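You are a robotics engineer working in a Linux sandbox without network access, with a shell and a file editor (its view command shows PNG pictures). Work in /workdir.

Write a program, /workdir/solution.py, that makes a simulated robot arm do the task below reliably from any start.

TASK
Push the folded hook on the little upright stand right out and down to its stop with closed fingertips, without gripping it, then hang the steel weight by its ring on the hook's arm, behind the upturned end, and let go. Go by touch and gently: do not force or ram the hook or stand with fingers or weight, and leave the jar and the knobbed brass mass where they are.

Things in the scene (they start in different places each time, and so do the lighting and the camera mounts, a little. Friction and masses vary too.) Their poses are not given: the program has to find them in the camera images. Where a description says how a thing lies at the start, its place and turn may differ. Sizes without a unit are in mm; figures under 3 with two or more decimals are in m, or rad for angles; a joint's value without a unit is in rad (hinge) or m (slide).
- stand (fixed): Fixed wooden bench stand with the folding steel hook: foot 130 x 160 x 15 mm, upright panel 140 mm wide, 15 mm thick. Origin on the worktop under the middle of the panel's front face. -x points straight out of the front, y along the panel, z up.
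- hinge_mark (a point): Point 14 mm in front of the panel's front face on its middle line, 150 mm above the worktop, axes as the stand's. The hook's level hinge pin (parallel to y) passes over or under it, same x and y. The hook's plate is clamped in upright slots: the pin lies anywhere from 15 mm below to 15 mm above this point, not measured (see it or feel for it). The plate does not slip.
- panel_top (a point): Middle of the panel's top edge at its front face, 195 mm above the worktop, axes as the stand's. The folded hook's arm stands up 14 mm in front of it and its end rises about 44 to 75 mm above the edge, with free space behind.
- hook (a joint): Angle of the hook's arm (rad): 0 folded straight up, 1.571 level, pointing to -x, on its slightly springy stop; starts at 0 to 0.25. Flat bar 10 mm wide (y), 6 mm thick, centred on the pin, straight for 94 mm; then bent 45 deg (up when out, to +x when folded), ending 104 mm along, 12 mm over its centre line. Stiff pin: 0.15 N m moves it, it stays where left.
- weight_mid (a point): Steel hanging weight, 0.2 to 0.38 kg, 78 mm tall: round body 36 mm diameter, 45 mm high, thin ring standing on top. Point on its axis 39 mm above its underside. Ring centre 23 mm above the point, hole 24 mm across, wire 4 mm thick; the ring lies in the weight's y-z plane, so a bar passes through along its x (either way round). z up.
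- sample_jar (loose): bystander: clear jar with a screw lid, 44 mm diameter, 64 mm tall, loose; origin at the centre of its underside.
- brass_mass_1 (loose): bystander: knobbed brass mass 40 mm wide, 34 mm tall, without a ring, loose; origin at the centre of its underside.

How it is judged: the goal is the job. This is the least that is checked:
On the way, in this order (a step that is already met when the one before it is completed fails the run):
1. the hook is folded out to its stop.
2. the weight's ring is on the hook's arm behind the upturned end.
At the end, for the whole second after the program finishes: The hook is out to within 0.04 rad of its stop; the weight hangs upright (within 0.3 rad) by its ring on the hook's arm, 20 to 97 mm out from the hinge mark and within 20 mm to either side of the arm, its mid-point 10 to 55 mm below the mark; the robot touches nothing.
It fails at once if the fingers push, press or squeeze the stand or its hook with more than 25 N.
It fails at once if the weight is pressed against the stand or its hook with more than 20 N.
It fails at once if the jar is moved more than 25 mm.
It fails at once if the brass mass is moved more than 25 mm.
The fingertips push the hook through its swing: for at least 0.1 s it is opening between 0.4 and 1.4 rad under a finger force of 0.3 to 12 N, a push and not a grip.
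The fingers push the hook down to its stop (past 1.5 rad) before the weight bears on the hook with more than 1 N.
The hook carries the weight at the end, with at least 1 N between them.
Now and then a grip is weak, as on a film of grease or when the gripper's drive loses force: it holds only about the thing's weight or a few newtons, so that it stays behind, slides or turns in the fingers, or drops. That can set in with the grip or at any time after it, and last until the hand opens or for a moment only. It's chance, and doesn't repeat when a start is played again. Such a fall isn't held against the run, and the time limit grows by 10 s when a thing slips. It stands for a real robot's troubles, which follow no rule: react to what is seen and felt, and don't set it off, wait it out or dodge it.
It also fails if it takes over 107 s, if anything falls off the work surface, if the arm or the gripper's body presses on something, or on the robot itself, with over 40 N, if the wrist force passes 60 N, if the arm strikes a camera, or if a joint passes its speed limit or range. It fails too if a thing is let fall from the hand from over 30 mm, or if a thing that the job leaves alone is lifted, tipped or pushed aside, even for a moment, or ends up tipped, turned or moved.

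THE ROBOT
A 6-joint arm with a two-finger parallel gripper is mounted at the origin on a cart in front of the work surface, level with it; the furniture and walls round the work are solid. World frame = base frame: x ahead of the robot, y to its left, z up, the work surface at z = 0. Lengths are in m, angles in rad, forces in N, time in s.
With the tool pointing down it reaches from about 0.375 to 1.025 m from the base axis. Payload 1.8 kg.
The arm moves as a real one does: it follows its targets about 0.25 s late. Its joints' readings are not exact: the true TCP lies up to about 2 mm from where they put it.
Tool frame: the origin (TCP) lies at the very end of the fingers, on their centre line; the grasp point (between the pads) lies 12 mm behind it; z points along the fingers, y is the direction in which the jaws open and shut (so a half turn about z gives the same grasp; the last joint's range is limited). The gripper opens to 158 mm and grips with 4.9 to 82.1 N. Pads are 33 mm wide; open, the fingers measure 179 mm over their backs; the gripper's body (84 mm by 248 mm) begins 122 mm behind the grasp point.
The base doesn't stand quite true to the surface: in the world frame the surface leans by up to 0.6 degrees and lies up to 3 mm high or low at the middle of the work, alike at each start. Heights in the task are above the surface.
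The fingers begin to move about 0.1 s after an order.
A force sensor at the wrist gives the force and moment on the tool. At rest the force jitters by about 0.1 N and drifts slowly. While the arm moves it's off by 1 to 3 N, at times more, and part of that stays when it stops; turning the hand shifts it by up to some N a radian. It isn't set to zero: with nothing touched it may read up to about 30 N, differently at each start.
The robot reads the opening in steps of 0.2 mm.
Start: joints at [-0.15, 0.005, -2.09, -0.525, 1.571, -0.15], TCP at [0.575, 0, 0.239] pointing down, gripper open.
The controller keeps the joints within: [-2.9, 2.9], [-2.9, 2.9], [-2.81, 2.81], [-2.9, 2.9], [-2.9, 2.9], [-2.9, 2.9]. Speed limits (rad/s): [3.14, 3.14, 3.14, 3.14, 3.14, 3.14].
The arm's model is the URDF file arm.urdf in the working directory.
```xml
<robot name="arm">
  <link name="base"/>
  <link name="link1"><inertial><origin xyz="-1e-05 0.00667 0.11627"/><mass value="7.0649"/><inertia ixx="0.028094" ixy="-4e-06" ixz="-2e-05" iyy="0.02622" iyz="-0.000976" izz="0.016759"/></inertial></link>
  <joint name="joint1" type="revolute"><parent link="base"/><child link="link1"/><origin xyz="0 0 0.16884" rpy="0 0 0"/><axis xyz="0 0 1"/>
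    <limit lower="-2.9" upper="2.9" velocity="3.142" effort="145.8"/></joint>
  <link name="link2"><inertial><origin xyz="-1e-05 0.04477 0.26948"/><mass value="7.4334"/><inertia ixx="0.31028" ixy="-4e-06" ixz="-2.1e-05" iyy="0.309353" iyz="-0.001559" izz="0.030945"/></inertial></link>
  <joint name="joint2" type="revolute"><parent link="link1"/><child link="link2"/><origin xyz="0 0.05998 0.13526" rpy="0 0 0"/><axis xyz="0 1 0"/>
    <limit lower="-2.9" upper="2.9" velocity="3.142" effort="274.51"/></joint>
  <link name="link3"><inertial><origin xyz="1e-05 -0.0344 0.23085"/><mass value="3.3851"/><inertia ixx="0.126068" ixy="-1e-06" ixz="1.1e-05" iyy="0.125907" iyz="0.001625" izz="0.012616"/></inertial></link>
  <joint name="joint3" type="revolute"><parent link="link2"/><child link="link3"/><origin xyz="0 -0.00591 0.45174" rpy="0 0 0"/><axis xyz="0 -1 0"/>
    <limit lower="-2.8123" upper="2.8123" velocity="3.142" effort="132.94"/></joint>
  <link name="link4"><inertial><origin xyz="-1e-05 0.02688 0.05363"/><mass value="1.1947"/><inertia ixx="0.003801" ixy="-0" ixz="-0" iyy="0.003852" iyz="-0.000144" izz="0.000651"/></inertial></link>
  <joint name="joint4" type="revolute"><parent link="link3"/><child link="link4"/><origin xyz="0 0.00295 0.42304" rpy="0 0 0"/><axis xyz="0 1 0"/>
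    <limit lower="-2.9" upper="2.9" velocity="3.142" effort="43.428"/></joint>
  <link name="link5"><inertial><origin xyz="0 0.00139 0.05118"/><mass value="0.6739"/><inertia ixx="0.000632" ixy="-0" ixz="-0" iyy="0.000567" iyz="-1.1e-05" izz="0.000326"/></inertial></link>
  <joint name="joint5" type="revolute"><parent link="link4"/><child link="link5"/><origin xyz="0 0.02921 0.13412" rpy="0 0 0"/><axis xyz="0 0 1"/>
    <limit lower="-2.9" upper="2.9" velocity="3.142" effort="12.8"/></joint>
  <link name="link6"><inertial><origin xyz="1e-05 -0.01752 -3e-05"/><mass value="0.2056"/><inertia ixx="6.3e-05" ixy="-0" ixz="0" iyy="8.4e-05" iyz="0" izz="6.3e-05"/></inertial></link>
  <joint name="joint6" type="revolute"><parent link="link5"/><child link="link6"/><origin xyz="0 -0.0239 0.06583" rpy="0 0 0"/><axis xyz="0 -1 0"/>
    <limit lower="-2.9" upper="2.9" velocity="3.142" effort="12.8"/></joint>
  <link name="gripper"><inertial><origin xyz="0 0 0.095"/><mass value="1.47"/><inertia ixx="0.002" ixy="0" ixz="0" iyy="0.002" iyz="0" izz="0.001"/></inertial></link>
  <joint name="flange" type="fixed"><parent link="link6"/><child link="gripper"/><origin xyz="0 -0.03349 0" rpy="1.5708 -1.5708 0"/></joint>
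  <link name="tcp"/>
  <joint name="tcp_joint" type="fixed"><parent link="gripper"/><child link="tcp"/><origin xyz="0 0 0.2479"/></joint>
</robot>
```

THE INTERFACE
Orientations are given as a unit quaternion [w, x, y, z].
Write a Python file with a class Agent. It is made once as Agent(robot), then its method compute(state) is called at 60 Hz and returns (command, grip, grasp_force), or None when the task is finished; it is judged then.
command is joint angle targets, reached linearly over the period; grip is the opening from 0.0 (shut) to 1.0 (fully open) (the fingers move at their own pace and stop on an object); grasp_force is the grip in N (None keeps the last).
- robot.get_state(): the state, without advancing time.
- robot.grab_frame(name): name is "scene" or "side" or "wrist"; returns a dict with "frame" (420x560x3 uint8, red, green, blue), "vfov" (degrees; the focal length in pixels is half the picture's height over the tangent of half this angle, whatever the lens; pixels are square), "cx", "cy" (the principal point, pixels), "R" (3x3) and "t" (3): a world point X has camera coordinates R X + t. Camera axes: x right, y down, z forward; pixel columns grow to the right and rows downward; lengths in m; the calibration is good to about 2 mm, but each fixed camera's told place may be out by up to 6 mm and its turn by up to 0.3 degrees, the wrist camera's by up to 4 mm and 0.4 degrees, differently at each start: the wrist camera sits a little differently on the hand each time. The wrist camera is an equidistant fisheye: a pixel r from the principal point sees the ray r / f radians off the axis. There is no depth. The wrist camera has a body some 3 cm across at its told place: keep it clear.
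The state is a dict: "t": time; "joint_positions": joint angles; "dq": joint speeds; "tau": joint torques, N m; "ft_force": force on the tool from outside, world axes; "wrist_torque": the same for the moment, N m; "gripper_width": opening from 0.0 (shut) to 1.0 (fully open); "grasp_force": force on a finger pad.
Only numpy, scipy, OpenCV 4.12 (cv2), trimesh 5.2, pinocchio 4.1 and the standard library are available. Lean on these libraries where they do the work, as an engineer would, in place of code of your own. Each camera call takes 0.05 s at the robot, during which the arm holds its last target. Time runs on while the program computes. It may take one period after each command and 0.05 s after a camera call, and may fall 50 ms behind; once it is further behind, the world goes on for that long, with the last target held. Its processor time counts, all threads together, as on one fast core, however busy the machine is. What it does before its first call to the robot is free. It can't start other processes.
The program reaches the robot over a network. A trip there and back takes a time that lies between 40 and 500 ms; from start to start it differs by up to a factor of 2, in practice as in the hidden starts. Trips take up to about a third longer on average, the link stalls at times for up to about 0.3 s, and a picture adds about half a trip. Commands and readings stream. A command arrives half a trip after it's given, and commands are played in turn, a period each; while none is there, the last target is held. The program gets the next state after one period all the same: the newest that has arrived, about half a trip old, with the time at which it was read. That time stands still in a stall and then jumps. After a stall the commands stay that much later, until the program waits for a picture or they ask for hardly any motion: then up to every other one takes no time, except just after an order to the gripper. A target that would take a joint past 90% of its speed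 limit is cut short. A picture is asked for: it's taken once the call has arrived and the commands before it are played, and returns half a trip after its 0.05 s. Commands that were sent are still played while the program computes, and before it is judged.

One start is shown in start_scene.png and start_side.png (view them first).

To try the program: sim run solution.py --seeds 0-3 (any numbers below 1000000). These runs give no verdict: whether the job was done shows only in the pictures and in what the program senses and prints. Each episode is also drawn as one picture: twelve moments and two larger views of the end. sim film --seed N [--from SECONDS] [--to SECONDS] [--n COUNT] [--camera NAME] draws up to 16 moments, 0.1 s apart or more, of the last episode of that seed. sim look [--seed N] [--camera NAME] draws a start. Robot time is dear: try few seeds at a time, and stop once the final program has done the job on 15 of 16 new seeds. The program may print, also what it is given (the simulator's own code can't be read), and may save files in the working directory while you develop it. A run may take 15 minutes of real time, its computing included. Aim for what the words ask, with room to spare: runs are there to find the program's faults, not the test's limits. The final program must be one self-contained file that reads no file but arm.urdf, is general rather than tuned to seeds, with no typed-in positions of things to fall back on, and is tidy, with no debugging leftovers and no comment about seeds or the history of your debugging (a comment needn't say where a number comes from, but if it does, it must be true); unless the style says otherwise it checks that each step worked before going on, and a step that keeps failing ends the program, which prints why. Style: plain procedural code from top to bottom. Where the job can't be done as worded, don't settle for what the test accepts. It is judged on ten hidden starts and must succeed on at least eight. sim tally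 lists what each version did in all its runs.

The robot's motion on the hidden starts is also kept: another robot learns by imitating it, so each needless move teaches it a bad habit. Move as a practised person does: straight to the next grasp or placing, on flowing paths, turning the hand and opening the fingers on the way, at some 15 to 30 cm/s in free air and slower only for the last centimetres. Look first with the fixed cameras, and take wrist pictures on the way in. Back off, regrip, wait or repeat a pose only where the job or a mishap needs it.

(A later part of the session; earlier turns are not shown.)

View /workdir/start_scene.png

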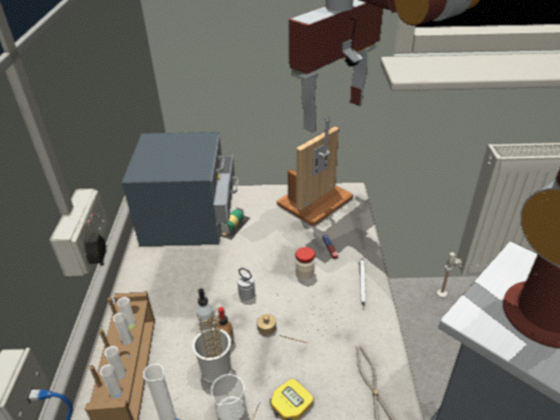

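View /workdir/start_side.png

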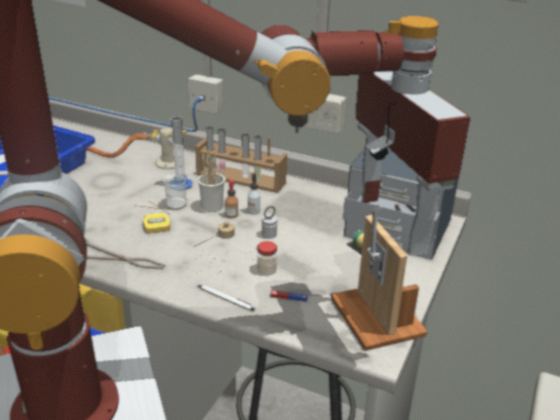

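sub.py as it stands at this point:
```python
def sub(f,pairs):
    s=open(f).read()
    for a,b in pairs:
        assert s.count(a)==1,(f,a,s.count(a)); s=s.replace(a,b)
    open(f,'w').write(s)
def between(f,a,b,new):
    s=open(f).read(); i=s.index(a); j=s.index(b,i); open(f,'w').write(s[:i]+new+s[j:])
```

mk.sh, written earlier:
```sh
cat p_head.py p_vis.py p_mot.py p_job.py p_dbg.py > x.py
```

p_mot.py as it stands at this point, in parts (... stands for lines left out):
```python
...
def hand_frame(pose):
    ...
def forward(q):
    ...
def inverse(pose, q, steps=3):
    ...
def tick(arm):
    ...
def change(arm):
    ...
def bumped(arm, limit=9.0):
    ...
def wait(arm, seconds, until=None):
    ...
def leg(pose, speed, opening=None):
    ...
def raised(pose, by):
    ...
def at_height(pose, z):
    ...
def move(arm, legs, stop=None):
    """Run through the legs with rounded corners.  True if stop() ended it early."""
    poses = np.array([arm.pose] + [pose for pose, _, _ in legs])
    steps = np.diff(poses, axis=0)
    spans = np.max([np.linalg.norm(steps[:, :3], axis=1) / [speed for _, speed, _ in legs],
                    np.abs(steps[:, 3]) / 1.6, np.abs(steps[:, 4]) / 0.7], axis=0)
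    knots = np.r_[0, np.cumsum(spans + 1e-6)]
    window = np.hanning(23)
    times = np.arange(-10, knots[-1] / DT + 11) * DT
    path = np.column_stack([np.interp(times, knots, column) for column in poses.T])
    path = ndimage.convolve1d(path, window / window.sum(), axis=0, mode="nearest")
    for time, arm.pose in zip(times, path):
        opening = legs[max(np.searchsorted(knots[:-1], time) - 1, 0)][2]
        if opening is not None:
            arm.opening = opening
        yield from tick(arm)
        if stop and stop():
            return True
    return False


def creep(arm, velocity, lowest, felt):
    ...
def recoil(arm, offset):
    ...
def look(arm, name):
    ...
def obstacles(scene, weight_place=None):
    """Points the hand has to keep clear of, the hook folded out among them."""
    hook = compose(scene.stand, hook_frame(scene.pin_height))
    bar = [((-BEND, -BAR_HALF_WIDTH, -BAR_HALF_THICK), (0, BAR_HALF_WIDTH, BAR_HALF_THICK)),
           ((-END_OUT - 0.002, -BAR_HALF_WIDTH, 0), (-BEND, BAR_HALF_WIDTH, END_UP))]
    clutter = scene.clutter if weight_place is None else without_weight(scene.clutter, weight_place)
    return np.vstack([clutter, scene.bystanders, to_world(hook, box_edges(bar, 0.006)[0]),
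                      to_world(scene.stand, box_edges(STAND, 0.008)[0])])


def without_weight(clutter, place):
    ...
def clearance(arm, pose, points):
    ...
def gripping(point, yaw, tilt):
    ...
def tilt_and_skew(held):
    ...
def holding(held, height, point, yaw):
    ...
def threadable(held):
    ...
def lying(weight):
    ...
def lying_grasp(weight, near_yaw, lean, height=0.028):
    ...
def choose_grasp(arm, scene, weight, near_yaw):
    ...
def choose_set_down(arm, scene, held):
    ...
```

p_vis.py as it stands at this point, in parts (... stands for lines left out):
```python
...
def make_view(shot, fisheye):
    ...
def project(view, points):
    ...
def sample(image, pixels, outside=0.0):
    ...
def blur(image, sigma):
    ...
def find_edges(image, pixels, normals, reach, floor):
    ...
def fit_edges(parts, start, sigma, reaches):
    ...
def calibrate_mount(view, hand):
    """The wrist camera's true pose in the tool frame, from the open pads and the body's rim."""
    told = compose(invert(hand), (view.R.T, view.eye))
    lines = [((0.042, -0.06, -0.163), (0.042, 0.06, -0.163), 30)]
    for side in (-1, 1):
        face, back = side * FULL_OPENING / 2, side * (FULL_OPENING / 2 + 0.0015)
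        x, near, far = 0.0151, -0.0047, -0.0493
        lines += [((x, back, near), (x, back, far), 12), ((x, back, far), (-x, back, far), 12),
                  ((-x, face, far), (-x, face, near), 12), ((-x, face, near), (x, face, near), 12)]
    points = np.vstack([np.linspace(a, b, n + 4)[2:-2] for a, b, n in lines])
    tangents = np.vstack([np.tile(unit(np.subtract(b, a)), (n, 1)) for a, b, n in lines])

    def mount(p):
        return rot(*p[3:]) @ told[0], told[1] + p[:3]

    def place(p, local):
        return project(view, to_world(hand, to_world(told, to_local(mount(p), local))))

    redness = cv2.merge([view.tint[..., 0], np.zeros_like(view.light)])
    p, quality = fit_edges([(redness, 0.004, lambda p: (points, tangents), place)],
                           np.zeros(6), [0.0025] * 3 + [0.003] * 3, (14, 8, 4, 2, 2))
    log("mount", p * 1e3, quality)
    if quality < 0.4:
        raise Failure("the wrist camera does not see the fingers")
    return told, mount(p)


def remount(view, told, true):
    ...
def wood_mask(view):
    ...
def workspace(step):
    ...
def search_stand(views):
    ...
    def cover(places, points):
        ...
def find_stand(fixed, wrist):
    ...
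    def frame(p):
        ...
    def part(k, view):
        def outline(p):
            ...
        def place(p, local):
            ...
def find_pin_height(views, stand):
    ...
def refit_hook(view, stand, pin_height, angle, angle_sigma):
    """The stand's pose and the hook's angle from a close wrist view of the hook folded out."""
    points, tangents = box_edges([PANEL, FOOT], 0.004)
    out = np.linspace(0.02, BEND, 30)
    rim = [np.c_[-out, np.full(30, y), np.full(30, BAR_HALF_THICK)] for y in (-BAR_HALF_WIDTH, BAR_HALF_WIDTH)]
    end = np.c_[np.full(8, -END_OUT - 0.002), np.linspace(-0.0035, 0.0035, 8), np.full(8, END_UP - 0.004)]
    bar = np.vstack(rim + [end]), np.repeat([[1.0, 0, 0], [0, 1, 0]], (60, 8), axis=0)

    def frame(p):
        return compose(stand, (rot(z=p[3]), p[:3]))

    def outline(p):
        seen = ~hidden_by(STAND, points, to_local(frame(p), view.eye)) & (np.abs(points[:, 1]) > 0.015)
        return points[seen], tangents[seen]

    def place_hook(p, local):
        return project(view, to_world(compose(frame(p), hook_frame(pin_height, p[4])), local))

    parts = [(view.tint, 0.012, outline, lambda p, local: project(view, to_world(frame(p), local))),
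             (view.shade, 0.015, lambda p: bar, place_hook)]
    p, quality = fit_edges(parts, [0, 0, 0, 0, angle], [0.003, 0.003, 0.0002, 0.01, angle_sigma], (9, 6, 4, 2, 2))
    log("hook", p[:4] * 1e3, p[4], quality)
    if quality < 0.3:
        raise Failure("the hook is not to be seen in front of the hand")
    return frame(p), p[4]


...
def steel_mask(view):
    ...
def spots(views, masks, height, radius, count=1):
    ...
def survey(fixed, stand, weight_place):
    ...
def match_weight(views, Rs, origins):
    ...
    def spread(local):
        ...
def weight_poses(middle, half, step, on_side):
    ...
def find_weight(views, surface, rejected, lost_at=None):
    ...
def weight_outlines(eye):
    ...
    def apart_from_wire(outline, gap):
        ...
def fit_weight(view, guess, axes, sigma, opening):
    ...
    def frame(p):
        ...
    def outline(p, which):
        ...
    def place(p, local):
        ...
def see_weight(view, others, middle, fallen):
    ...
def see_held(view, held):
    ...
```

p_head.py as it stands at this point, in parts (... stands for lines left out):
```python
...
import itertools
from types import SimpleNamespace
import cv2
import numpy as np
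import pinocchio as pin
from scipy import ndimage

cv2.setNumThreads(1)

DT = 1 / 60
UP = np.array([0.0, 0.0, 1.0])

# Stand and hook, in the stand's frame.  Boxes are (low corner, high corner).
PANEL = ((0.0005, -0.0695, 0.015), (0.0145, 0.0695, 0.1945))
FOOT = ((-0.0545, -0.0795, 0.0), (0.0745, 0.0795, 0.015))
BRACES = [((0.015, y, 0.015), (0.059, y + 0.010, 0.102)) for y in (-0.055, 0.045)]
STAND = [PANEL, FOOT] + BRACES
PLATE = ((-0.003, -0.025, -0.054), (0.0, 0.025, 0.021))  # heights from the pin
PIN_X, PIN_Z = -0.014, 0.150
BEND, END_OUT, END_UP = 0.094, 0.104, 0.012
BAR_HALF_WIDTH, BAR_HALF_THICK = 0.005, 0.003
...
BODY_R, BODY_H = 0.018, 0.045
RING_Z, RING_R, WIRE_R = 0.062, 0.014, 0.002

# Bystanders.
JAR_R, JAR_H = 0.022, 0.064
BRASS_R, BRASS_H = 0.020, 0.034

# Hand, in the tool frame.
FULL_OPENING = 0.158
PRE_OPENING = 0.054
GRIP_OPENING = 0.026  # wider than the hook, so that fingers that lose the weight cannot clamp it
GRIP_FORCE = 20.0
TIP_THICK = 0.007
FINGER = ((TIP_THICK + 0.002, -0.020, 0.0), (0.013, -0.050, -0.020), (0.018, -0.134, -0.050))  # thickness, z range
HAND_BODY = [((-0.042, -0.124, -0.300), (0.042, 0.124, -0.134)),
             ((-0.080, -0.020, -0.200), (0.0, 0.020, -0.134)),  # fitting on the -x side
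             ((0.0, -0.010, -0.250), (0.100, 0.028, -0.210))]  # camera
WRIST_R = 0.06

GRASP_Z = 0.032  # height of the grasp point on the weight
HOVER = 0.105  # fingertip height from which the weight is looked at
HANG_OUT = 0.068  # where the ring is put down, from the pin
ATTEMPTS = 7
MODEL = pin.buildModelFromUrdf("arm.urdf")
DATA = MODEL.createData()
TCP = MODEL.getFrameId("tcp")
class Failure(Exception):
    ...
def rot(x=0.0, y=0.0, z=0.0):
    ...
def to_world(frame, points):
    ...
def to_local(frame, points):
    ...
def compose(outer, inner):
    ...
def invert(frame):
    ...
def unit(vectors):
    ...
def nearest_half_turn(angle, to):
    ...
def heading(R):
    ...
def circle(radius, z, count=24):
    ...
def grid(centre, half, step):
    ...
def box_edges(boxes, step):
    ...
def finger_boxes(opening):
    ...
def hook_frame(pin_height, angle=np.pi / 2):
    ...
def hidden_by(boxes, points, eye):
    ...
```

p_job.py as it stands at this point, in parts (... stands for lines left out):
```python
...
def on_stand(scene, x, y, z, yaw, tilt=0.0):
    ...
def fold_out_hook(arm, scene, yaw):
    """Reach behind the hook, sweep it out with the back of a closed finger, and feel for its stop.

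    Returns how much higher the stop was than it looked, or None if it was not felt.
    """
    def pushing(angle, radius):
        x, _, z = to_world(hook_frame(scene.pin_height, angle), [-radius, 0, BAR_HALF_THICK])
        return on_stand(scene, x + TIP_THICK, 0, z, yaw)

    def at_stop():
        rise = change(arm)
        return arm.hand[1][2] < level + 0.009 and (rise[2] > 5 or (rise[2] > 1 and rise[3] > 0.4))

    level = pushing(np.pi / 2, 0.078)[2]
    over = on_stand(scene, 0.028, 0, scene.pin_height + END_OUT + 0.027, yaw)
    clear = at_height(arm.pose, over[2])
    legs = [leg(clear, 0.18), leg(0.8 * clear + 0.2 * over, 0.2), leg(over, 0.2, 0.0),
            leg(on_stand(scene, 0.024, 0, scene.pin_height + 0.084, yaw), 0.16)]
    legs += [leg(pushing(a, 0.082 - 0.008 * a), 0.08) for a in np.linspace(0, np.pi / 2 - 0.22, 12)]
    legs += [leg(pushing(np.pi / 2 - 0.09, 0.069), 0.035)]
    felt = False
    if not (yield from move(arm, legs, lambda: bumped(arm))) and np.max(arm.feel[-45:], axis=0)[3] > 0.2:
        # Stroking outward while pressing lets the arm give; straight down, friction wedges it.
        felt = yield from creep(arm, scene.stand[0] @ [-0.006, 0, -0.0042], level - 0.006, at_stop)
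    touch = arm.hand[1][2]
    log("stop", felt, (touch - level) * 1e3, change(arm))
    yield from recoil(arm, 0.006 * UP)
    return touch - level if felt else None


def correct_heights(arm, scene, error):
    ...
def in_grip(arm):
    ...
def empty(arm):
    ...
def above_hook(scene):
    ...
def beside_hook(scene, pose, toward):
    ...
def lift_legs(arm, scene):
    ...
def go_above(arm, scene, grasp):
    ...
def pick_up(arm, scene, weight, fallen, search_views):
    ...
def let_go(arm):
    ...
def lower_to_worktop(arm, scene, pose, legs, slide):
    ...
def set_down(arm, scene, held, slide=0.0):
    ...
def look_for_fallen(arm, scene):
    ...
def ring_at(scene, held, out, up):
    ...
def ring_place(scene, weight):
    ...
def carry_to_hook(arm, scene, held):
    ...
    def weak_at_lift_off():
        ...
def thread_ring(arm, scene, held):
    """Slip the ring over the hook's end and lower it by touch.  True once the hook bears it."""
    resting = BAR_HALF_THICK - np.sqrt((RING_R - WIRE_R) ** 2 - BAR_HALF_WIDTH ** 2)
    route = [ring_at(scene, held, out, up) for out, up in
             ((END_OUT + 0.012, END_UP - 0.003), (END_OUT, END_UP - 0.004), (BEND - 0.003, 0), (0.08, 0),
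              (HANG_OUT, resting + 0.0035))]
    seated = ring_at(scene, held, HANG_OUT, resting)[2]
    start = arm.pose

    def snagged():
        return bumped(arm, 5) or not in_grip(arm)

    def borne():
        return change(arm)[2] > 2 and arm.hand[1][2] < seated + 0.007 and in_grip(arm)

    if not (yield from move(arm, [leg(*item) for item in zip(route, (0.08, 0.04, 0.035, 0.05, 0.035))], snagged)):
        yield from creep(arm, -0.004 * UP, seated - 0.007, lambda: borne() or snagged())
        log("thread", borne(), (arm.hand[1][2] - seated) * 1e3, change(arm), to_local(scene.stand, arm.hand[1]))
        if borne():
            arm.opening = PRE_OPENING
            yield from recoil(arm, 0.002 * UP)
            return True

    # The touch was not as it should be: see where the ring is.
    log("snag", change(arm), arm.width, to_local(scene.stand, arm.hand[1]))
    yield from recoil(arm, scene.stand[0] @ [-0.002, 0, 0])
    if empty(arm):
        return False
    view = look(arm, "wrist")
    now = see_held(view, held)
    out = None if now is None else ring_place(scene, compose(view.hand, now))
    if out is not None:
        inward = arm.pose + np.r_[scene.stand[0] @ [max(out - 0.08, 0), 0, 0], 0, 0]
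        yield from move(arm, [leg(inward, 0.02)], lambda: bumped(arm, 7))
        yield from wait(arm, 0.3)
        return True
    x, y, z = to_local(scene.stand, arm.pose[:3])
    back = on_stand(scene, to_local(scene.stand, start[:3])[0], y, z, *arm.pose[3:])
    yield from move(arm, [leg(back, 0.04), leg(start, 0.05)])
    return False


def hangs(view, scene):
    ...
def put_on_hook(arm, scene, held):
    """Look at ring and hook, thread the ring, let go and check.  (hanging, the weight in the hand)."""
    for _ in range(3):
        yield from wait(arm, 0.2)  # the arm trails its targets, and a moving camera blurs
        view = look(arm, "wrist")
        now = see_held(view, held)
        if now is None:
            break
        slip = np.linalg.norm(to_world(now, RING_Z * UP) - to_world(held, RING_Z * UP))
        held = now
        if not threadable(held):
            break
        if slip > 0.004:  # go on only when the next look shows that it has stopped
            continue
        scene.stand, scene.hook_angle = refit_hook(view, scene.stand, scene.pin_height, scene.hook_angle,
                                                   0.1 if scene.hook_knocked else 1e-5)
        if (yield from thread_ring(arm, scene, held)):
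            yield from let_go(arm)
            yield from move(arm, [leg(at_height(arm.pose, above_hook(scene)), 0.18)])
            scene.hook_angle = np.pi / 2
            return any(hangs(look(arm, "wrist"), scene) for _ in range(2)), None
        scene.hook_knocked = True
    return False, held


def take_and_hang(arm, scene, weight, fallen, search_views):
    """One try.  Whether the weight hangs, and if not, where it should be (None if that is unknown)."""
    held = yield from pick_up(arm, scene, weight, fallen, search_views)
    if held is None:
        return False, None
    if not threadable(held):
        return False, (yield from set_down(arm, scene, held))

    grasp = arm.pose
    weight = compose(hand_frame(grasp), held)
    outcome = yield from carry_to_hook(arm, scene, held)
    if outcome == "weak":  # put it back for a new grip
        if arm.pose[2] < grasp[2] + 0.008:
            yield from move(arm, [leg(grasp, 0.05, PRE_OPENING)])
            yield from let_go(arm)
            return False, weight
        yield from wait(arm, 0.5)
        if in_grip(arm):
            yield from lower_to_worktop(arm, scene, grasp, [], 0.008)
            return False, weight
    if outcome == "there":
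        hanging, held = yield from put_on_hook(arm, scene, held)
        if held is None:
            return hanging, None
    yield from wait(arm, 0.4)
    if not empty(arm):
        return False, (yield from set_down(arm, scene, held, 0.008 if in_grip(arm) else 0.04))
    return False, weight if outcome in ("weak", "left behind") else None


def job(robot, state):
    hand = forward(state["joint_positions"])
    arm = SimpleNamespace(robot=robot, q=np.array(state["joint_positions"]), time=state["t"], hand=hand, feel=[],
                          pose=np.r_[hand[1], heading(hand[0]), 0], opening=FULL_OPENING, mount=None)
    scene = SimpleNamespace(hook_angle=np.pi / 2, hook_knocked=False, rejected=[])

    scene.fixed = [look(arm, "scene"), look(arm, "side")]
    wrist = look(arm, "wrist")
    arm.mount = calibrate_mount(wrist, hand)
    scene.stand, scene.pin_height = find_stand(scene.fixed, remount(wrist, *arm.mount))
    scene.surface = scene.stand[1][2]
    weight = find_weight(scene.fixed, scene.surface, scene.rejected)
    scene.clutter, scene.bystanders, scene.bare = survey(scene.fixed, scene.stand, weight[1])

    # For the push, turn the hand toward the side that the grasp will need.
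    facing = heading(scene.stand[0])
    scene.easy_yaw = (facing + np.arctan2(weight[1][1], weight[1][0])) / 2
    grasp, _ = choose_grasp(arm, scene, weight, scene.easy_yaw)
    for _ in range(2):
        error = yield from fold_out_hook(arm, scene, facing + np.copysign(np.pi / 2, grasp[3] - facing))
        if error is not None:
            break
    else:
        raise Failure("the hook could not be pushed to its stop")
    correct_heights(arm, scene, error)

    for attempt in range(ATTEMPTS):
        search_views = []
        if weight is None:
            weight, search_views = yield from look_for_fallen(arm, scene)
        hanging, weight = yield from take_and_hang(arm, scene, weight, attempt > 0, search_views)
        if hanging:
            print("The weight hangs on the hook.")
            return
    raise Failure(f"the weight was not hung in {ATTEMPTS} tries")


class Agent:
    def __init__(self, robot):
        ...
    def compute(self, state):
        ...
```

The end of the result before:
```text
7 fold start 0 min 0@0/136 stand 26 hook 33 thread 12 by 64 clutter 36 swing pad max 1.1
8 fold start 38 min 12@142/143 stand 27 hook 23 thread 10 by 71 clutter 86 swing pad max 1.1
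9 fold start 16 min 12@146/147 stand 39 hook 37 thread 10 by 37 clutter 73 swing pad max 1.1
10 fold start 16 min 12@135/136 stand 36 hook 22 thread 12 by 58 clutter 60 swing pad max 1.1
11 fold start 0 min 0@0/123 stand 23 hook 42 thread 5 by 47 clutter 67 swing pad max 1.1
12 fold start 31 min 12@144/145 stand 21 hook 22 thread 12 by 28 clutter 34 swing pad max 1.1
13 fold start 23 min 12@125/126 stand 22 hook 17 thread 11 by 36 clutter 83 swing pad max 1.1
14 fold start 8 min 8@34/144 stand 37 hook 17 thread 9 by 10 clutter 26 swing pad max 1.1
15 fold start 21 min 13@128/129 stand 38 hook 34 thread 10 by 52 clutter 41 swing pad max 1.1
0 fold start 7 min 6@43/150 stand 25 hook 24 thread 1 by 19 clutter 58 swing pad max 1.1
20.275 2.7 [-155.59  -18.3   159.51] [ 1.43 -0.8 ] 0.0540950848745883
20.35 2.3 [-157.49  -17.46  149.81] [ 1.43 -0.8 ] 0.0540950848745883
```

```bash
cd /workdir; cat > t17.py <<'E'
exec(open('lib.py').read())
for i in (6,0,9,7,11):
    r=rec(i); T=np.array(r['trace']); top=T[:80,3].max()-.025
    F=np.array([to_world(forward(t[20:26]),[0,-t[12]/2,0]) for t in T[:90]]); d=(F-F[0])*1e3
    print(i,round(top,3),[(d[np.argmax(F[:,2]>top+e)][:2].round(1).tolist()) for e in(-.01,-.005,0,.005,.01)],'pad',T[:120,13].max().round(2))
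E
python3 t17.py
```

```text
6 0.271 [[0.3, -0.1], [0.6, -0.1], [0.6, -0.2], [0.4, -0.2], [-0.1, -0.4]] pad 0.0
0 0.263 [[-1.0, 0.1], [-0.0, 0.0], [1.3, -0.1], [2.9, -0.1], [4.8, -0.3]] pad 0.0
9 0.259 [[-1.1, 0.2], [-0.7, 0.1], [-0.2, -0.0], [0.1, -0.2], [-0.1, -0.3]] pad 0.0
7 0.244 [[0.0, 0.0], [0.5, -0.1], [-0.3, 0.1], [0.7, 0.1], [3.5, -0.1]] pad 0.0
11 0.242 [[0.0, 0.0], [0.0, 0.0], [-0.1, 0.0], [-1.1, -0.0], [-1.3, -0.1]] pad 0.0
```

```bash
cd /workdir; python3 - <<'E'
from sub import *
sub('p_mot.py',[("np.abs(steps[:, 3]) / 1.6","np.abs(steps[:, 3]) / 1.9")])
sub('p_vis.py',[("    return frame(p), p[4]\n","    return frame(p), p[4] if p[4] < np.pi / 2 - 0.04 else np.pi / 2\n"),
("        x, near, far = 0.0151, -0.0047, -0.0493\n","        x, near, far = 0.0151, -0.0047, -0.0493  # the red face of a pad\n")])
sub('p_head.py',[("# Stand and hook, in the stand's frame.  Boxes are (low corner, high corner).","# Shapes: the sizes that the task gives, and the rest measured from pictures.\n# Stand and hook, in the stand's frame.  Boxes are (low corner, high corner)."),
("# Hand, in the tool frame.","# Hand, in the tool frame.  FINGER holds (thickness, from z, to z) of its three stretches."),("(0.018, -0.134, -0.050))  # thickness, z range","(0.018, -0.134, -0.050))")])
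sub('p_job.py',[
("        # Stroking outward while pressing lets the arm give; straight down, friction wedges it.","        # With an outward stroke the force at the stop rises far more gently than straight down."),
("    seated = ring_at(scene, held, HANG_OUT, resting)[2]\n","    seated = ring_at(scene, held, HANG_OUT, resting)[2] - HANG_OUT * (np.pi / 2 - scene.hook_angle)\n"),
('''    # The touch was not as it should be: see where the ring is.
''','''    print("The ring did not go on as it should; looking where it is.")
'''),
('''            continue
        scene.stand,''','''            print("The weight has slipped in the fingers.")
            continue
        scene.stand,'''),
('''    if not threadable(held):
        return False, (yield''','''    if not threadable(held):
        print("The weight cannot be hung from this grip; moving it to a better place.")
        return False, (yield'''),
('''    if outcome == "weak":  # put it back for a new grip
''','''    if outcome != "there":
        print(f"The grip did not hold ({outcome}); taking the weight again.")
    if outcome == "weak":
'''),
('''        if weight is None:
            weight, search''','''        if weight is None:
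            print("Searching for the weight.")
            weight, search'''),
])
E
cat > fin.sh <<'E'
cat p_head.py p_vis.py p_mot.py p_job.py | python3 -c "
import sys,re
s=sys.stdin.read()
s=re.sub(r'    for f, qq in \(same, moved\):\n','',s)
s=re.sub(r'(?m)^ *(log|keep|trace)\(.*\n','',s)
open('solution.py','w').write(s)"
E
sh fin.sh; sh mk.sh; python3 -m py_compile solution.py; wc -l solution.py; awk 'length>120{print FILENAME": "FNR}' solution.py; sed -n '1,60p;440,1000p' solution.py
```

```text
1167 solution.py
solution.py: 494
"""Fold out the hook with closed fingertips, then hang the steel weight on it by its ring.

A hand pose is (x, y, z, yaw, tilt): the TCP, the heading of the tool's x axis, and the lean
about the jaw axis (0 is straight down).  The stand's and the weight's poses are (R, origin).
"""
import itertools
from types import SimpleNamespace

import cv2
import numpy as np
import pinocchio as pin
from scipy import ndimage

cv2.setNumThreads(1)

DT = 1 / 60
UP = np.array([0.0, 0.0, 1.0])

# Shapes: the sizes that the task gives, and the rest measured from pictures.
# Stand and hook, in the stand's frame.  Boxes are (low corner, high corner).
PANEL = ((0.0005, -0.0695, 0.015), (0.0145, 0.0695, 0.1945))
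FOOT = ((-0.0545, -0.0795, 0.0), (0.0745, 0.0795, 0.015))
BRACES = [((0.015, y, 0.015), (0.059, y + 0.010, 0.102)) for y in (-0.055, 0.045)]
STAND = [PANEL, FOOT] + BRACES
PLATE = ((-0.003, -0.025, -0.054), (0.0, 0.025, 0.021))  # heights from the pin
PIN_X, PIN_Z = -0.014, 0.150
BEND, END_OUT, END_UP = 0.094, 0.104, 0.012
BAR_HALF_WIDTH, BAR_HALF_THICK = 0.005, 0.003

# Weight, from the middle of its underside.
BODY_R, BODY_H = 0.018, 0.045
RING_Z, RING_R, WIRE_R = 0.062, 0.014, 0.002

# Bystanders.
JAR_R, JAR_H = 0.022, 0.064
BRASS_R, BRASS_H = 0.020, 0.034

# Hand, in the tool frame.  FINGER holds (thickness, from z, to z) of its three stretches.
FULL_OPENING = 0.158
PRE_OPENING = 0.054
GRIP_OPENING = 0.026  # wider than the hook, so that fingers that lose the weight cannot clamp it
GRIP_FORCE = 20.0
TIP_THICK = 0.007
FINGER = ((TIP_THICK + 0.002, -0.020, 0.0), (0.013, -0.050, -0.020), (0.018, -0.134, -0.050))
HAND_BODY = [((-0.042, -0.124, -0.300), (0.042, 0.124, -0.134)),
             ((-0.080, -0.020, -0.200), (0.0, 0.020, -0.134)),  # fitting on the -x side
             ((0.0, -0.010, -0.250), (0.100, 0.028, -0.210))]  # camera
WRIST_R = 0.06

GRASP_Z = 0.032  # height of the grasp point on the weight
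HOVER = 0.105  # fingertip height from which the weight is looked at
HANG_OUT = 0.068  # where the ring is put down, from the pin
ATTEMPTS = 7

MODEL = pin.buildModelFromUrdf("arm.urdf")
DATA = MODEL.createData()
TCP = MODEL.getFrameId("tcp")


class Failure(Exception):
    wire = spread(np.c_[0 * a, RING_R * np.cos(a), RING_Z + RING_R * np.sin(a)]) + origins[:, None]
    along = spread(np.c_[0 * a, -np.sin(a), np.cos(a)])
    axis = spread(np.outer([0.004, 0.022, 0.041], UP)) + origins[:, None]
    ring = body = 0
    for view in views:
        side = 2.2 * WIRE_R * unit(np.cross(along, view.eye - wire))
        left, mid, right = (np.log(sample(view.light, project(view, wire + k * side), 1.0)) for k in (-1, 0, 1))
        ring += np.clip(0.25 * (left + right) + 0.5 * np.minimum(left, right) - mid, -0.1, 0.35).mean(1)
        side = BODY_R * unit(np.cross(Rs[:, None, :, 2], view.eye - axis))
        steel = steel_mask(view)
        for k, share in ((-1.25, -0.5), (-0.7, 0.33), (0, 0.33), (0.7, 0.33), (1.25, -0.5)):
            body += share * sample(steel, project(view, axis + k * side)).mean(1)
    return ring / len(views), body / len(views)


def weight_poses(middle, half, step, on_side):
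    """All turns of the weight, standing or lying, on a grid of places round the middle."""
    turns = [rot(z=a) for a in np.radians(np.arange(0, 180, 10))]
    if on_side:
        turns = [rot(y=np.pi / 2, z=a) @ turn for a in np.radians(np.arange(0, 360, 12)) for turn in turns[::3]]
    places = grid(middle, half, step).reshape(-1, 3) + (BODY_R if on_side else BODY_H / 2) * UP
    Rs = np.repeat(turns, len(places), axis=0)
    return Rs, np.tile(places, (len(turns), 1)) - Rs[:, :, 2] * BODY_H / 2


def find_weight(views, surface, rejected, lost_at=None):
    """The likeliest place of the weight, with the pose it has there if it stands upright."""
    found = []
    for strength, place in spots(views, [steel_mask(view) for view in views], BODY_H / 2, 0.02, 6):
        near = lost_at is None or np.linalg.norm((place - lost_at)[:2]) < 0.3
        if near and np.all(np.linalg.norm((np.reshape(rejected, (-1, 3)) - place)[:, :2], axis=1) > 0.025):
            Rs, origins = weight_poses(place + surface * UP, 0.004, 0.002, False)
            ring, body = match_weight(views[:2], Rs, origins)
            best = (ring + 0.1 * body).argmax()
            merit = strength + 0.2 * body[best] + min(ring[best], 0.06)
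            found.append((merit, (Rs[best], origins[best])))
    if not found:
        raise Failure("the weight is not to be seen")
    return max(found, key=lambda item: item[0])[1]


def weight_outlines(eye):
    """(points, tangents) of the ring's outline and of the body's, in the weight's frame."""
    a = np.linspace(-np.pi / 2, 1.5 * np.pi, 64, endpoint=False)
    wire = np.c_[0 * a, RING_R * np.cos(a), RING_Z + RING_R * np.sin(a)]
    along = np.c_[0 * a, -np.sin(a), np.cos(a)]
    side = WIRE_R * unit(np.cross(along, eye - wire))
    free = np.tile(np.sin(a) > -0.85, 2)  # a boss holds the bottom of the ring
    ring = np.vstack([wire + side, wire - side])[free], np.vstack([-along, along])[free]

    top, bottom = circle(BODY_R - 0.0003, BODY_H - 0.0005, 48), circle(BODY_R - 0.0003, 0.0005, 48)
    facing = ((eye - top) * top)[:, :2].sum(1) > 0
    rims = np.vstack([top[facing | (eye[2] > BODY_H)], bottom[facing | (eye[2] < 0)]])
    graze = np.arctan2(eye[1], eye[0]) + np.array([-1, 1]) * np.arccos(min(BODY_R / np.hypot(*eye[:2]), 1))
    flanks = np.array([[BODY_R * np.cos(g), BODY_R * np.sin(g), z] for g in graze for z in np.linspace(0.004, 0.04, 10)])
    body = np.vstack([rims, flanks]), np.vstack([unit(np.cross(UP, rims)), np.tile(UP, (len(flanks), 1))])

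    def apart_from_wire(outline, gap):
        rays = unit(outline[0] - eye)
        seen = np.linalg.norm(np.cross(rays[:, None], wire - eye), axis=2).min(1) > gap
        return outline[0][seen], outline[1][seen]

    return apart_from_wire(ring, 0.95 * WIRE_R), apart_from_wire(body, 1.7 * WIRE_R)


def fit_weight(view, guess, axes, sigma, opening):
    """Refine the weight's pose.  sigma: shifts along and turns about the axes, then its own spin."""
    middle = to_world(guess, 0.03 * UP)

    def frame(p):
        R = axes @ rot(*p[3:6]) @ axes.T @ guess[0] @ rot(z=p[6])
        return R, middle + axes @ p[:3] - 0.03 * R[:, 2]

    def outline(p, which):
        points, tangents = weight_outlines(to_local(frame(p), view.eye))[which]
        in_hand = to_local(view.hand, to_world(frame(p), points))
        seen = ~hidden_by(finger_boxes(opening), in_hand, to_local(view.hand, view.eye))
        return points[seen], tangents[seen]

    def place(p, local):
        return project(view, to_world(frame(p), local))

    parts = [(np.log(view.light), 0.03, lambda p: outline(p, 0), place),
             (view.shade, 0.012, lambda p: outline(p, 1), place)]
    p, quality = fit_edges(parts, np.zeros(7), np.maximum(sigma, 1e-6), (4, 3, 2.5, 2, 2, 2))
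    return frame(p), quality


def see_weight(view, others, middle, fallen):
    """The weight's pose near the middle from a wrist view, helped by other views; None if not there."""
    fits = []
    for on_side in (False, True) if fallen else (False,):
        Rs, origins = weight_poses(middle, 0.015 if fallen else 0.012, 0.003 if on_side else 0.002, on_side)
        ring, body = match_weight([view] + others, Rs, origins)
        score = ring + 0.15 * body
        sigma = [0.003, 0.003, 0.006 if fallen else 0.0015, 0, 0, 0.2 * on_side, 0.3]
        for _ in range(3 if fallen else 1):
            best = score.argmax()
            fits.append(fit_weight(view, (Rs[best], origins[best]), np.eye(3), sigma, PRE_OPENING))
            score[np.abs(np.einsum("nij,ij->nj", Rs, Rs[best])).min(1) > 0.9] = -1
    pose, quality = max(fits, key=lambda fit: fit[1])
    return pose if quality > 0.62 else None


def see_held(view, held):
    """The weight's pose in the tool frame, allowing for slides and turns; None if not seen."""
    expected = compose(view.hand, held)
    axes = rot(z=heading(view.hand[0]))
    pads = to_world(view.hand, [0, 0, -0.012])
    turns = [axes @ rot(y=a) @ axes.T for a in np.arange(-0.6, 0.61, 0.1)]
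    spins = [expected[0] @ rot(z=a) for a in (-0.25, 0, 0.25)]
    shifts = [axes @ [x, 0, -z] for x in (-0.004, -0.002, 0, 0.002, 0.004) for z in np.arange(-0.003, 0.025, 0.003)]
    slips = [(turn @ spin, pads + turn @ (expected[1] - pads) + shift)
             for turn in turns for spin in spins for shift in shifts]
    ring, body = match_weight([view], *map(np.array, zip(*slips)))
    likeliest = slips[(ring + 0.15 * body).argmax()]
    same = fit_weight(view, expected, axes, [0.0015, 0.001, 0.002, 0.005, 0.03, 0, 0.08], 2 * BODY_R)
    moved = fit_weight(view, likeliest, axes, [0.004, 0.001, 0.008, 0.005, 0.1, 0, 0.15], 2 * BODY_R)
    pose, quality = moved if moved[1] > same[1] + 0.05 else same
    return compose(invert(view.hand), pose) if quality > 0.5 else None


# ---------------------------------------------------------------- moving and feeling

def hand_frame(pose):
    return rot(y=pose[4], z=pose[3]) @ np.diag([1.0, -1.0, -1.0]), np.array(pose[:3])


def forward(q):
    pin.framesForwardKinematics(MODEL, DATA, np.array(q))
    return DATA.oMf[TCP].rotation.copy(), DATA.oMf[TCP].translation.copy()


def inverse(pose, q, steps=3):
    """Joint angles for a hand pose, starting from the near-by angles q."""
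    R, p = hand_frame(pose)
    for _ in range(steps):
        now = forward(q)
        J = pin.computeFrameJacobian(MODEL, DATA, q, TCP, pin.LOCAL_WORLD_ALIGNED)
        dq = J.T @ np.linalg.solve(J @ J.T + 1e-6 * np.eye(6), np.r_[p - now[1], pin.log3(R @ now[0].T)])
        q = q + dq / max(1, np.abs(dq).max() / 0.3)
    return q


def tick(arm):
    """Send the present target for one period and take in the next state."""
    arm.q = inverse(arm.pose, arm.q)
    state = yield arm.q, arm.opening / FULL_OPENING, GRIP_FORCE
    arm.elapsed, arm.time = state["t"] - arm.time, state["t"]
    arm.hand = forward(state["joint_positions"])
    arm.width = state["gripper_width"] * FULL_OPENING
    arm.feel.append(np.r_[state["ft_force"], state["grasp_force"]])


def change(arm):
    """Rise of the wrist force (x, y, z) and the pad force over the last half second; free of drift."""
    return np.mean(arm.feel[-2:], axis=0) - np.mean(arm.feel[-36:][:12], axis=0)


def bumped(arm, limit=9.0):
    return np.linalg.norm(change(arm)[:3]) > limit


def wait(arm, seconds, until=None):
    """Hold the target.  True if until() came true in time."""
    for _ in range(round(seconds / DT)):
        yield from tick(arm)
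        if until and until():
            return True
    return False


def leg(pose, speed, opening=None):
    """A stretch of path: where it ends, how fast it goes, and an opening to order at its start."""
    return np.array(pose, float), speed, opening


def raised(pose, by):
    return pose + by * np.eye(5)[2]


def at_height(pose, z):
    return raised(pose, z - pose[2])


def move(arm, legs, stop=None):
    """Run through the legs with rounded corners.  True if stop() ended it early."""
    poses = np.array([arm.pose] + [pose for pose, _, _ in legs])
    steps = np.diff(poses, axis=0)
    spans = np.max([np.linalg.norm(steps[:, :3], axis=1) / [speed for _, speed, _ in legs],
                    np.abs(steps[:, 3]) / 1.9, np.abs(steps[:, 4]) / 0.7], axis=0)
    knots = np.r_[0, np.cumsum(spans + 1e-6)]
    window = np.hanning(23)
    times = np.arange(-10, knots[-1] / DT + 11) * DT
    path = np.column_stack([np.interp(times, knots, column) for column in poses.T])
    path = ndimage.convolve1d(path, window / window.sum(), axis=0, mode="nearest")
    for time, arm.pose in zip(times, path):
        opening = legs[max(np.searchsorted(knots[:-1], time) - 1, 0)][2]
        if opening is not None:
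            arm.opening = opening
        yield from tick(arm)
        if stop and stop():
            return True
    return False


def creep(arm, velocity, lowest, felt):
    """Move on slowly until felt(), or False at the lowest height.  Stands still while the link does."""
    while arm.pose[2] > lowest:
        arm.pose = arm.pose + np.r_[velocity, 0, 0] * min(arm.elapsed, 2 * DT)
        yield from tick(arm)
        if felt():
            return True
    return (yield from wait(arm, 0.6, felt))


def recoil(arm, offset):
    """Drop what is left of the motion: aim at once for where the hand is, plus an offset."""
    goal = np.r_[arm.hand[1] + offset, arm.pose[3:]]
    for arm.pose in np.linspace(arm.pose, goal, 2 + int(np.linalg.norm(goal - arm.pose) / 0.005))[1:]:
        yield from tick(arm)


def look(arm, name):
    shot = arm.robot.grab_frame(name)
    arm.feel = []  # the wait breaks the record of forces
    view = make_view(shot, name == "wrist")
    return remount(view, *arm.mount) if name == "wrist" and arm.mount else view


# ---------------------------------------------------------------- choosing how to hold the weight

def obstacles(scene, weight_place=None):
    """Points the hand has to keep clear of, the hook folded out among them."""
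    hook = compose(scene.stand, hook_frame(scene.pin_height))
    bar = [((-BEND, -BAR_HALF_WIDTH, -BAR_HALF_THICK), (0, BAR_HALF_WIDTH, BAR_HALF_THICK)),
           ((-END_OUT - 0.002, -BAR_HALF_WIDTH, 0), (-BEND, BAR_HALF_WIDTH, END_UP))]
    clutter = scene.clutter if weight_place is None else without_weight(scene.clutter, weight_place)
    return np.vstack([clutter, scene.bystanders, to_world(hook, box_edges(bar, 0.006)[0]),
                      to_world(scene.stand, box_edges(STAND, 0.008)[0])])


def without_weight(clutter, place):
    """Leave out the weight, and the low phantoms that two views make round it."""
    distance = np.linalg.norm((clutter - place)[:, :2], axis=1)
    return clutter[(distance > 0.065) | ((distance > 0.032) & (clutter[:, 2] > 0.06))]


def clearance(arm, pose, points):
    """The least gap between the points and the open hand, at the pose and on the way down to it."""
    points = points[np.abs(points[:, :2] - pose[:2]).max(1) < (0.35 if abs(pose[4]) > 0.1 else 0.16)]
    gap = 0.02
    for lift in (0, 0.04, 0.08):
        local = to_local(hand_frame(raised(pose, lift)), points)
        local = local[(np.abs(local[:, 0]) < 0.11) & (np.abs(local[:, 1]) < 0.144) & (local[:, 2] < 0.02)]
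        for low, high in HAND_BODY + finger_boxes(PRE_OPENING):
            outside = np.maximum(low - local, local - high)
            gap = np.min(np.linalg.norm(np.maximum(outside, 0), axis=1), initial=gap)
        if gap == 0:
            return gap
    if abs(pose[4]) > 0.1:  # leaning brings the wrist down as well
        q = inverse(pose, arm.q, 15)
        forward(q)
        for joint in (4, 5, 6):
            centre = DATA.oMi[joint].translation
            gap = min(gap, np.min(np.linalg.norm(points - centre, axis=1), initial=centre[2] - 0.03) - WRIST_R)
        gap = min(gap, np.min(MODEL.upperPositionLimit - np.abs(q)) - 0.05)
    return gap


def gripping(point, yaw, tilt):
    """The hand pose that has its grasp point at the point."""
    return np.r_[point + 0.012 * hand_frame([0, 0, 0, yaw, tilt])[0][:, 2], yaw, tilt]


def tilt_and_skew(held):
    """The hand's tilt that holds the weight upright, and the ring's turn from the hand's heading."""
    tilt = np.arctan2(-held[0][0, 2], -held[0][2, 2])
    return tilt, nearest_half_turn(heading(hand_frame([0, 0, 0, 0, tilt])[0] @ held[0]), 0)


def holding(held, height, point, yaw):
    """The hand pose that holds the weight upright with its axis, at this height, on the point."""
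    pose = np.r_[0, 0, 0, yaw, tilt_and_skew(held)[0]]
    pose[:3] = point - hand_frame(pose)[0] @ to_world(held, height * UP)
    return pose


def threadable(held):
    """Whether the hook, going through the ring, passes between the fingers."""
    ring = to_world(held, RING_Z * UP)
    tilt, skew = tilt_and_skew(held)
    reach = (abs(ring[0]) + 0.018) / np.cos(tilt)
    return abs(tilt) < 0.55 and ring[2] < -0.024 and reach * abs(np.tan(skew)) < 0.0095


def lying(weight):
    return weight[0][2, 2] < 0.5


def lying_grasp(weight, near_yaw, lean, height=0.028):
    """A grasp on the lying weight that leans over its ring end, so that the hand can stand it up."""
    along = np.arctan2(weight[0][1, 2], weight[0][0, 2])
    yaw = nearest_half_turn(along, near_yaw)
    return gripping(to_world(weight, height * UP) + 0.006 * UP, yaw, lean * np.sign(np.cos(yaw - along)))


def choose_grasp(arm, scene, weight, near_yaw):
    """(pose, gap) of a clear grasp: one that suits the hook, else one to move the weight with."""
    R, origin = weight
    if lying(weight):
        options = [lying_grasp(weight, near_yaw, lean, height)
                   for lean in (0.8, 0.6, 0.95, 0, 0.3, -0.3, -0.6) for height in (0.028, 0.036)]
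    else:
        ways = itertools.product(np.radians(np.arange(-90, 90, 10)), (0, -0.25, 0.25, -0.45, 0.45), (GRASP_Z, 0.04))
        options = [gripping(origin + z * UP, nearest_half_turn(heading(R) + skew, near_yaw), tilt)
                   for skew, tilt, z in sorted(ways, key=lambda w: abs(w[0]) + 1.5 * abs(w[1]) + 30 * w[2])]
        options.sort(key=lambda pose: not threadable(compose(invert(hand_frame(pose)), weight)))
    points = obstacles(scene, to_world(weight, BODY_H / 2 * UP))
    best = options[0], -1.0
    for pose in options:
        gap = clearance(arm, pose, points)
        if gap > best[1] + 0.001:
            best = pose, gap
        if best[1] > 0.006:
            break
    return best


def choose_set_down(arm, scene, held):
    """The hand pose that puts the weight on the nearest bare place from where it can be taken better.

    It is stood up if the hand can lean far enough for that, and else laid down in a new direction.
    """
    tilt, skew = tilt_and_skew(held)
    points = obstacles(scene)
    places = scene.bare[np.argsort(np.linalg.norm(scene.bare - arm.pose[:3], axis=1))]
    for place in places[::4][:80] + scene.surface * UP:
        if np.linalg.norm((points - place)[:, :2], axis=1).min() < 0.055:
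            continue
        for yaw in arm.pose[3] + np.array([0, -0.8, 0.8, -1.6, 1.6, -2.4, 2.4]):
            if abs(tilt) < 1.05:
                pose, regrasp = holding(held, 0, place, yaw), gripping(place + GRASP_Z * UP, yaw + skew, 0)
            else:
                pose = np.r_[place[:2], arm.pose[2], yaw, arm.pose[4]]
                regrasp = lying_grasp(compose(hand_frame(pose), held), scene.easy_yaw, 0.8)
            if abs(yaw - scene.easy_yaw) < 2.2 and all(clearance(arm, p, points) > 0.015 for p in (regrasp, pose)):
                return pose
    raise Failure("there is no clear place to set the weight down")


# ---------------------------------------------------------------- folding out the hook

def on_stand(scene, x, y, z, yaw, tilt=0.0):
    return np.r_[to_world(scene.stand, [x, y, z]), yaw, tilt]


def fold_out_hook(arm, scene, yaw):
    """Reach behind the hook, sweep it out with the back of a closed finger, and feel for its stop.

    Returns how much higher the stop was than it looked, or None if it was not felt.
    """
    def pushing(angle, radius):
        x, _, z = to_world(hook_frame(scene.pin_height, angle), [-radius, 0, BAR_HALF_THICK])
        return on_stand(scene, x + TIP_THICK, 0, z, yaw)

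    def at_stop():
        rise = change(arm)
        return arm.hand[1][2] < level + 0.009 and (rise[2] > 5 or (rise[2] > 1 and rise[3] > 0.4))

    level = pushing(np.pi / 2, 0.078)[2]
    over = on_stand(scene, 0.028, 0, scene.pin_height + END_OUT + 0.027, yaw)
    clear = at_height(arm.pose, over[2])
    legs = [leg(clear, 0.18), leg(0.8 * clear + 0.2 * over, 0.2), leg(over, 0.2, 0.0),
            leg(on_stand(scene, 0.024, 0, scene.pin_height + 0.084, yaw), 0.16)]
    legs += [leg(pushing(a, 0.082 - 0.008 * a), 0.08) for a in np.linspace(0, np.pi / 2 - 0.22, 12)]
    legs += [leg(pushing(np.pi / 2 - 0.09, 0.069), 0.035)]
    felt = False
    if not (yield from move(arm, legs, lambda: bumped(arm))) and np.max(arm.feel[-45:], axis=0)[3] > 0.2:
        # With an outward stroke the force at the stop rises far more gently than straight down.
        felt = yield from creep(arm, scene.stand[0] @ [-0.006, 0, -0.0042], level - 0.006, at_stop)
    touch = arm.hand[1][2]
    yield from recoil(arm, 0.006 * UP)
    return touch - level if felt else None


def correct_heights(arm, scene, error):
    """What was felt overrules what was seen: raise the stand, the worktop and the camera by the error."""
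    scene.stand = scene.stand[0], scene.stand[1] + error * UP
    scene.surface += error
    told, (R, eye) = arm.mount
    arm.mount = told, (R, eye * (1 - error / eye[2]))


# ---------------------------------------------------------------- taking and putting down the weight

def in_grip(arm):
    return abs(arm.width - 2 * BODY_R) < 0.002


def empty(arm):
    return arm.width < GRIP_OPENING + 0.0015 or np.max(arm.feel[-6:], axis=0)[3] < 0.5


def above_hook(scene):
    """A fingertip height that clears the hook when it is out."""
    return scene.stand[1][2] + scene.pin_height + END_UP + 0.022


def beside_hook(scene, pose, toward):
    """The pose moved to the side of the hook on which the other pose lies."""
    x, _, z = to_local(scene.stand, pose[:3])
    return on_stand(scene, x, np.clip(to_local(scene.stand, toward[:3])[1], -0.06, 0.06), z, *pose[3:])


def lift_legs(arm, scene):
    """Legs that raise the weight over the bystanders, first drawing it out if it is under the hook."""
    low = raised(arm.pose, 0.012)
    legs = [leg(low, 0.08)]
    x, y, z = to_local(scene.stand, low[:3])
    if x > -0.15 and abs(y) < 0.035:
        low = on_stand(scene, -0.16, y, z, *low[3:])
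        legs.append(leg(low, 0.1))
    return legs + [leg(at_height(low, max(low[2], scene.surface + HOVER)), 0.2)]


def go_above(arm, scene, grasp):
    """Go to the lowest pose above the grasp at which the hand can turn freely, opening on the way."""
    points = obstacles(scene)
    near = points[np.linalg.norm(points[:, :2] - grasp[:2], axis=1) < 0.055 + 0.1 * abs(grasp[4])]
    hover = at_height(grasp, max(scene.surface + HOVER, np.max(near[:, 2], initial=0) + 0.02))
    legs = [leg(hover, 0.25, PRE_OPENING)]
    x, y, _ = to_local(scene.stand, arm.pose[:3])
    if x > -0.16 and abs(y) < 0.06:
        over = at_height(arm.pose, max(arm.pose[2], above_hook(scene), hover[2]))
        aside = beside_hook(scene, over, hover)
        aside[3:] += 0.25 * (hover - aside)[3:]
        legs = [leg(over, 0.15), leg(aside, 0.25, PRE_OPENING)] + legs
    elif hover[2] > arm.pose[2] + 0.02:
        legs = [leg(at_height(arm.pose, hover[2]), 0.2, PRE_OPENING)] + legs
    if (yield from move(arm, legs, lambda: bumped(arm, 15))):
        yield from recoil(arm, 0.01 * UP)
        raise Failure("the hand met something on its way to the weight")


def pick_up(arm, scene, weight, fallen, search_views):
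    """Look at the weight on the way in and grip it.  Its pose in the hand, or None on a miss."""
    middle = np.r_[to_world(weight, BODY_H / 2 * UP)[:2], scene.surface]
    if search_views or lying(weight):  # look from beside it, so that no finger hides the ring
        yaw = nearest_half_turn(np.arctan2(middle[1], middle[0]) + np.pi / 2, 0.5 * (arm.pose[3] + scene.easy_yaw))
        yield from go_above(arm, scene, gripping(middle - rot(z=yaw) @ [0.045, 0, 0], yaw, 0))
    elif np.linalg.norm(arm.pose[:3] - middle) > 0.04:
        yield from go_above(arm, scene, choose_grasp(arm, scene, weight, scene.easy_yaw)[0])
    yield from wait(arm, 0.1)

    seen = see_weight(look(arm, "wrist"), search_views, middle, fallen)
    if seen is None:
        if search_views or not fallen:
            scene.rejected.append(middle)
        return None
    grasp, gap = choose_grasp(arm, scene, seen, 0.7 * arm.pose[3] + 0.3 * scene.easy_yaw)
    if gap < 0.001:
        raise Failure("there is no room for the hand at the weight")
    if search_views or lying(seen) or (arm.pose[2] < 0.05 and np.linalg.norm(grasp - arm.pose) > 0.3):
        yield from go_above(arm, scene, grasp)

    top = max(arm.pose[2], scene.surface + HOVER)
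    legs = [leg(at_height(grasp, z), 0.15) for z in (top - 0.012, grasp[2] + 0.035) if z < arm.pose[2]]
    if (yield from move(arm, legs + [leg(grasp, 0.1)], lambda: bumped(arm, 8))):
        yield from recoil(arm, 0.005 * UP)
    else:
        yield from wait(arm, 0.1)
        arm.opening = GRIP_OPENING
        yield from wait(arm, 1.5, lambda: np.min(arm.feel[-3:], axis=0)[3] > 2 and in_grip(arm))
        if in_grip(arm):
            R, origin = compose(invert(arm.hand), seen)
            return R, origin - [0, to_world((R, origin), GRASP_Z * UP)[1], 0]  # the jaws centre it
    yield from let_go(arm)
    yield from move(arm, [leg(at_height(arm.pose, top), 0.18)])
    return None


def let_go(arm):
    arm.opening = PRE_OPENING
    if not (yield from wait(arm, 2.0, lambda: arm.width > 2 * BODY_R + 0.003)):
        raise Failure("the gripper does not open")


def lower_to_worktop(arm, scene, pose, legs, slide):
    """Follow the legs, lower the weight by touch and let go.  It may have slid down by up to slide."""
    top = legs[-1][0][2] if legs else arm.pose[2]
    legs = legs + [leg(at_height(pose, min(top, pose[2] + slide + gap)), speed)
                   for gap, speed in ((0.025, 0.12), (0.004, 0.05))]
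    if not (yield from move(arm, legs, lambda: change(arm)[2] > 7 and arm.pose[2] < arm.hand[1][2] - 0.003)):
        yield from creep(arm, -0.006 * UP, pose[2] - 0.005,
                         lambda: change(arm)[2] > 2.5 and arm.hand[1][2] < pose[2] + slide + 0.008)
    arm.opening = PRE_OPENING
    yield from recoil(arm, 0.002 * UP)
    yield from let_go(arm)


def set_down(arm, scene, held, slide=0.0):
    """Put the weight on a bare place, let go and rise.  Its pose there."""
    pose = choose_set_down(arm, scene, held)
    if arm.pose[2] < 0.06:
        legs = lift_legs(arm, scene)
    else:
        legs = [leg(at_height(arm.pose, max(arm.pose[2], scene.surface + HOVER + slide)), 0.1)]
    legs.append(leg(at_height(pose, legs[-1][0][2]), 0.15))
    yield from lower_to_worktop(arm, scene, pose, legs, slide)
    yield from move(arm, [leg(at_height(arm.pose, scene.surface + HOVER), 0.18)])
    return compose(hand_frame(pose), held)


def look_for_fallen(arm, scene):
    """Lift the hand out of the way and search all three views.  The weight's place and the fixed views."""
    yield from move(arm, [leg(np.r_[arm.pose[:2], max(arm.pose[2], 0.22), arm.pose[3], 0], 0.2, PRE_OPENING)])
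    views = [look(arm, name) for name in ("scene", "side", "wrist")]
    for view, first in zip(views, scene.fixed):
        view.centre = first.centre
    taken = scene.rejected + list(scene.clutter[scene.clutter[:, 2] > 0.055])
    return find_weight(views, scene.surface, taken, arm.pose[:3]), views[:2]


# ---------------------------------------------------------------- hanging the weight

def ring_at(scene, held, out, up):
    """The hand pose that has the ring's centre this far out from the pin and above the hook's arm."""
    point = to_world(compose(scene.stand, hook_frame(scene.pin_height, scene.hook_angle)), [-out, 0, up])
    return holding(held, RING_Z, point, heading(scene.stand[0]) - tilt_and_skew(held)[1])


def ring_place(scene, weight):
    """How far out from the pin the weight's ring is, or None if the hook does not run through it."""
    x, y, z = to_local(compose(scene.stand, hook_frame(scene.pin_height)), to_world(weight, RING_Z * UP))
    return -x if 0.02 < -x < END_OUT - 0.003 and np.hypot(y, z - max(-x - BEND, 0)) < RING_R else None


def carry_to_hook(arm, scene, held):
    """Bring the weight before the hook's end.  Ends as "there", "weak", "left behind" or "lost"."""
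    start = arm.pose
    legs = lift_legs(arm, scene)
    lifted = legs[-1][0]
    aside = beside_hook(scene, ring_at(scene, held, END_OUT + 0.045, END_UP), lifted)
    aside[2] = max(aside[2], lifted[2])
    aside[3:] += 0.15 * (lifted - aside)[3:]
    legs += [leg(aside, 0.22), leg(ring_at(scene, held, END_OUT + 0.036, END_UP - 0.002), 0.15)]

    def weak_at_lift_off():
        weak = np.max(arm.feel[-3:], axis=0)[3] < 0.8 * GRIP_FORCE
        return weak and np.linalg.norm((arm.pose - start)[:2]) < 0.003

    if not (yield from move(arm, legs, lambda: weak_at_lift_off() or not in_grip(arm) or bumped(arm, 15))):
        return "there"
    if bumped(arm, 15):
        yield from recoil(arm, 0.005 * UP)
        raise Failure("the weight met something on its way to the hook")
    if in_grip(arm):
        return "weak"
    return "left behind" if arm.hand[1][2] < start[2] + 0.05 else "lost"
```

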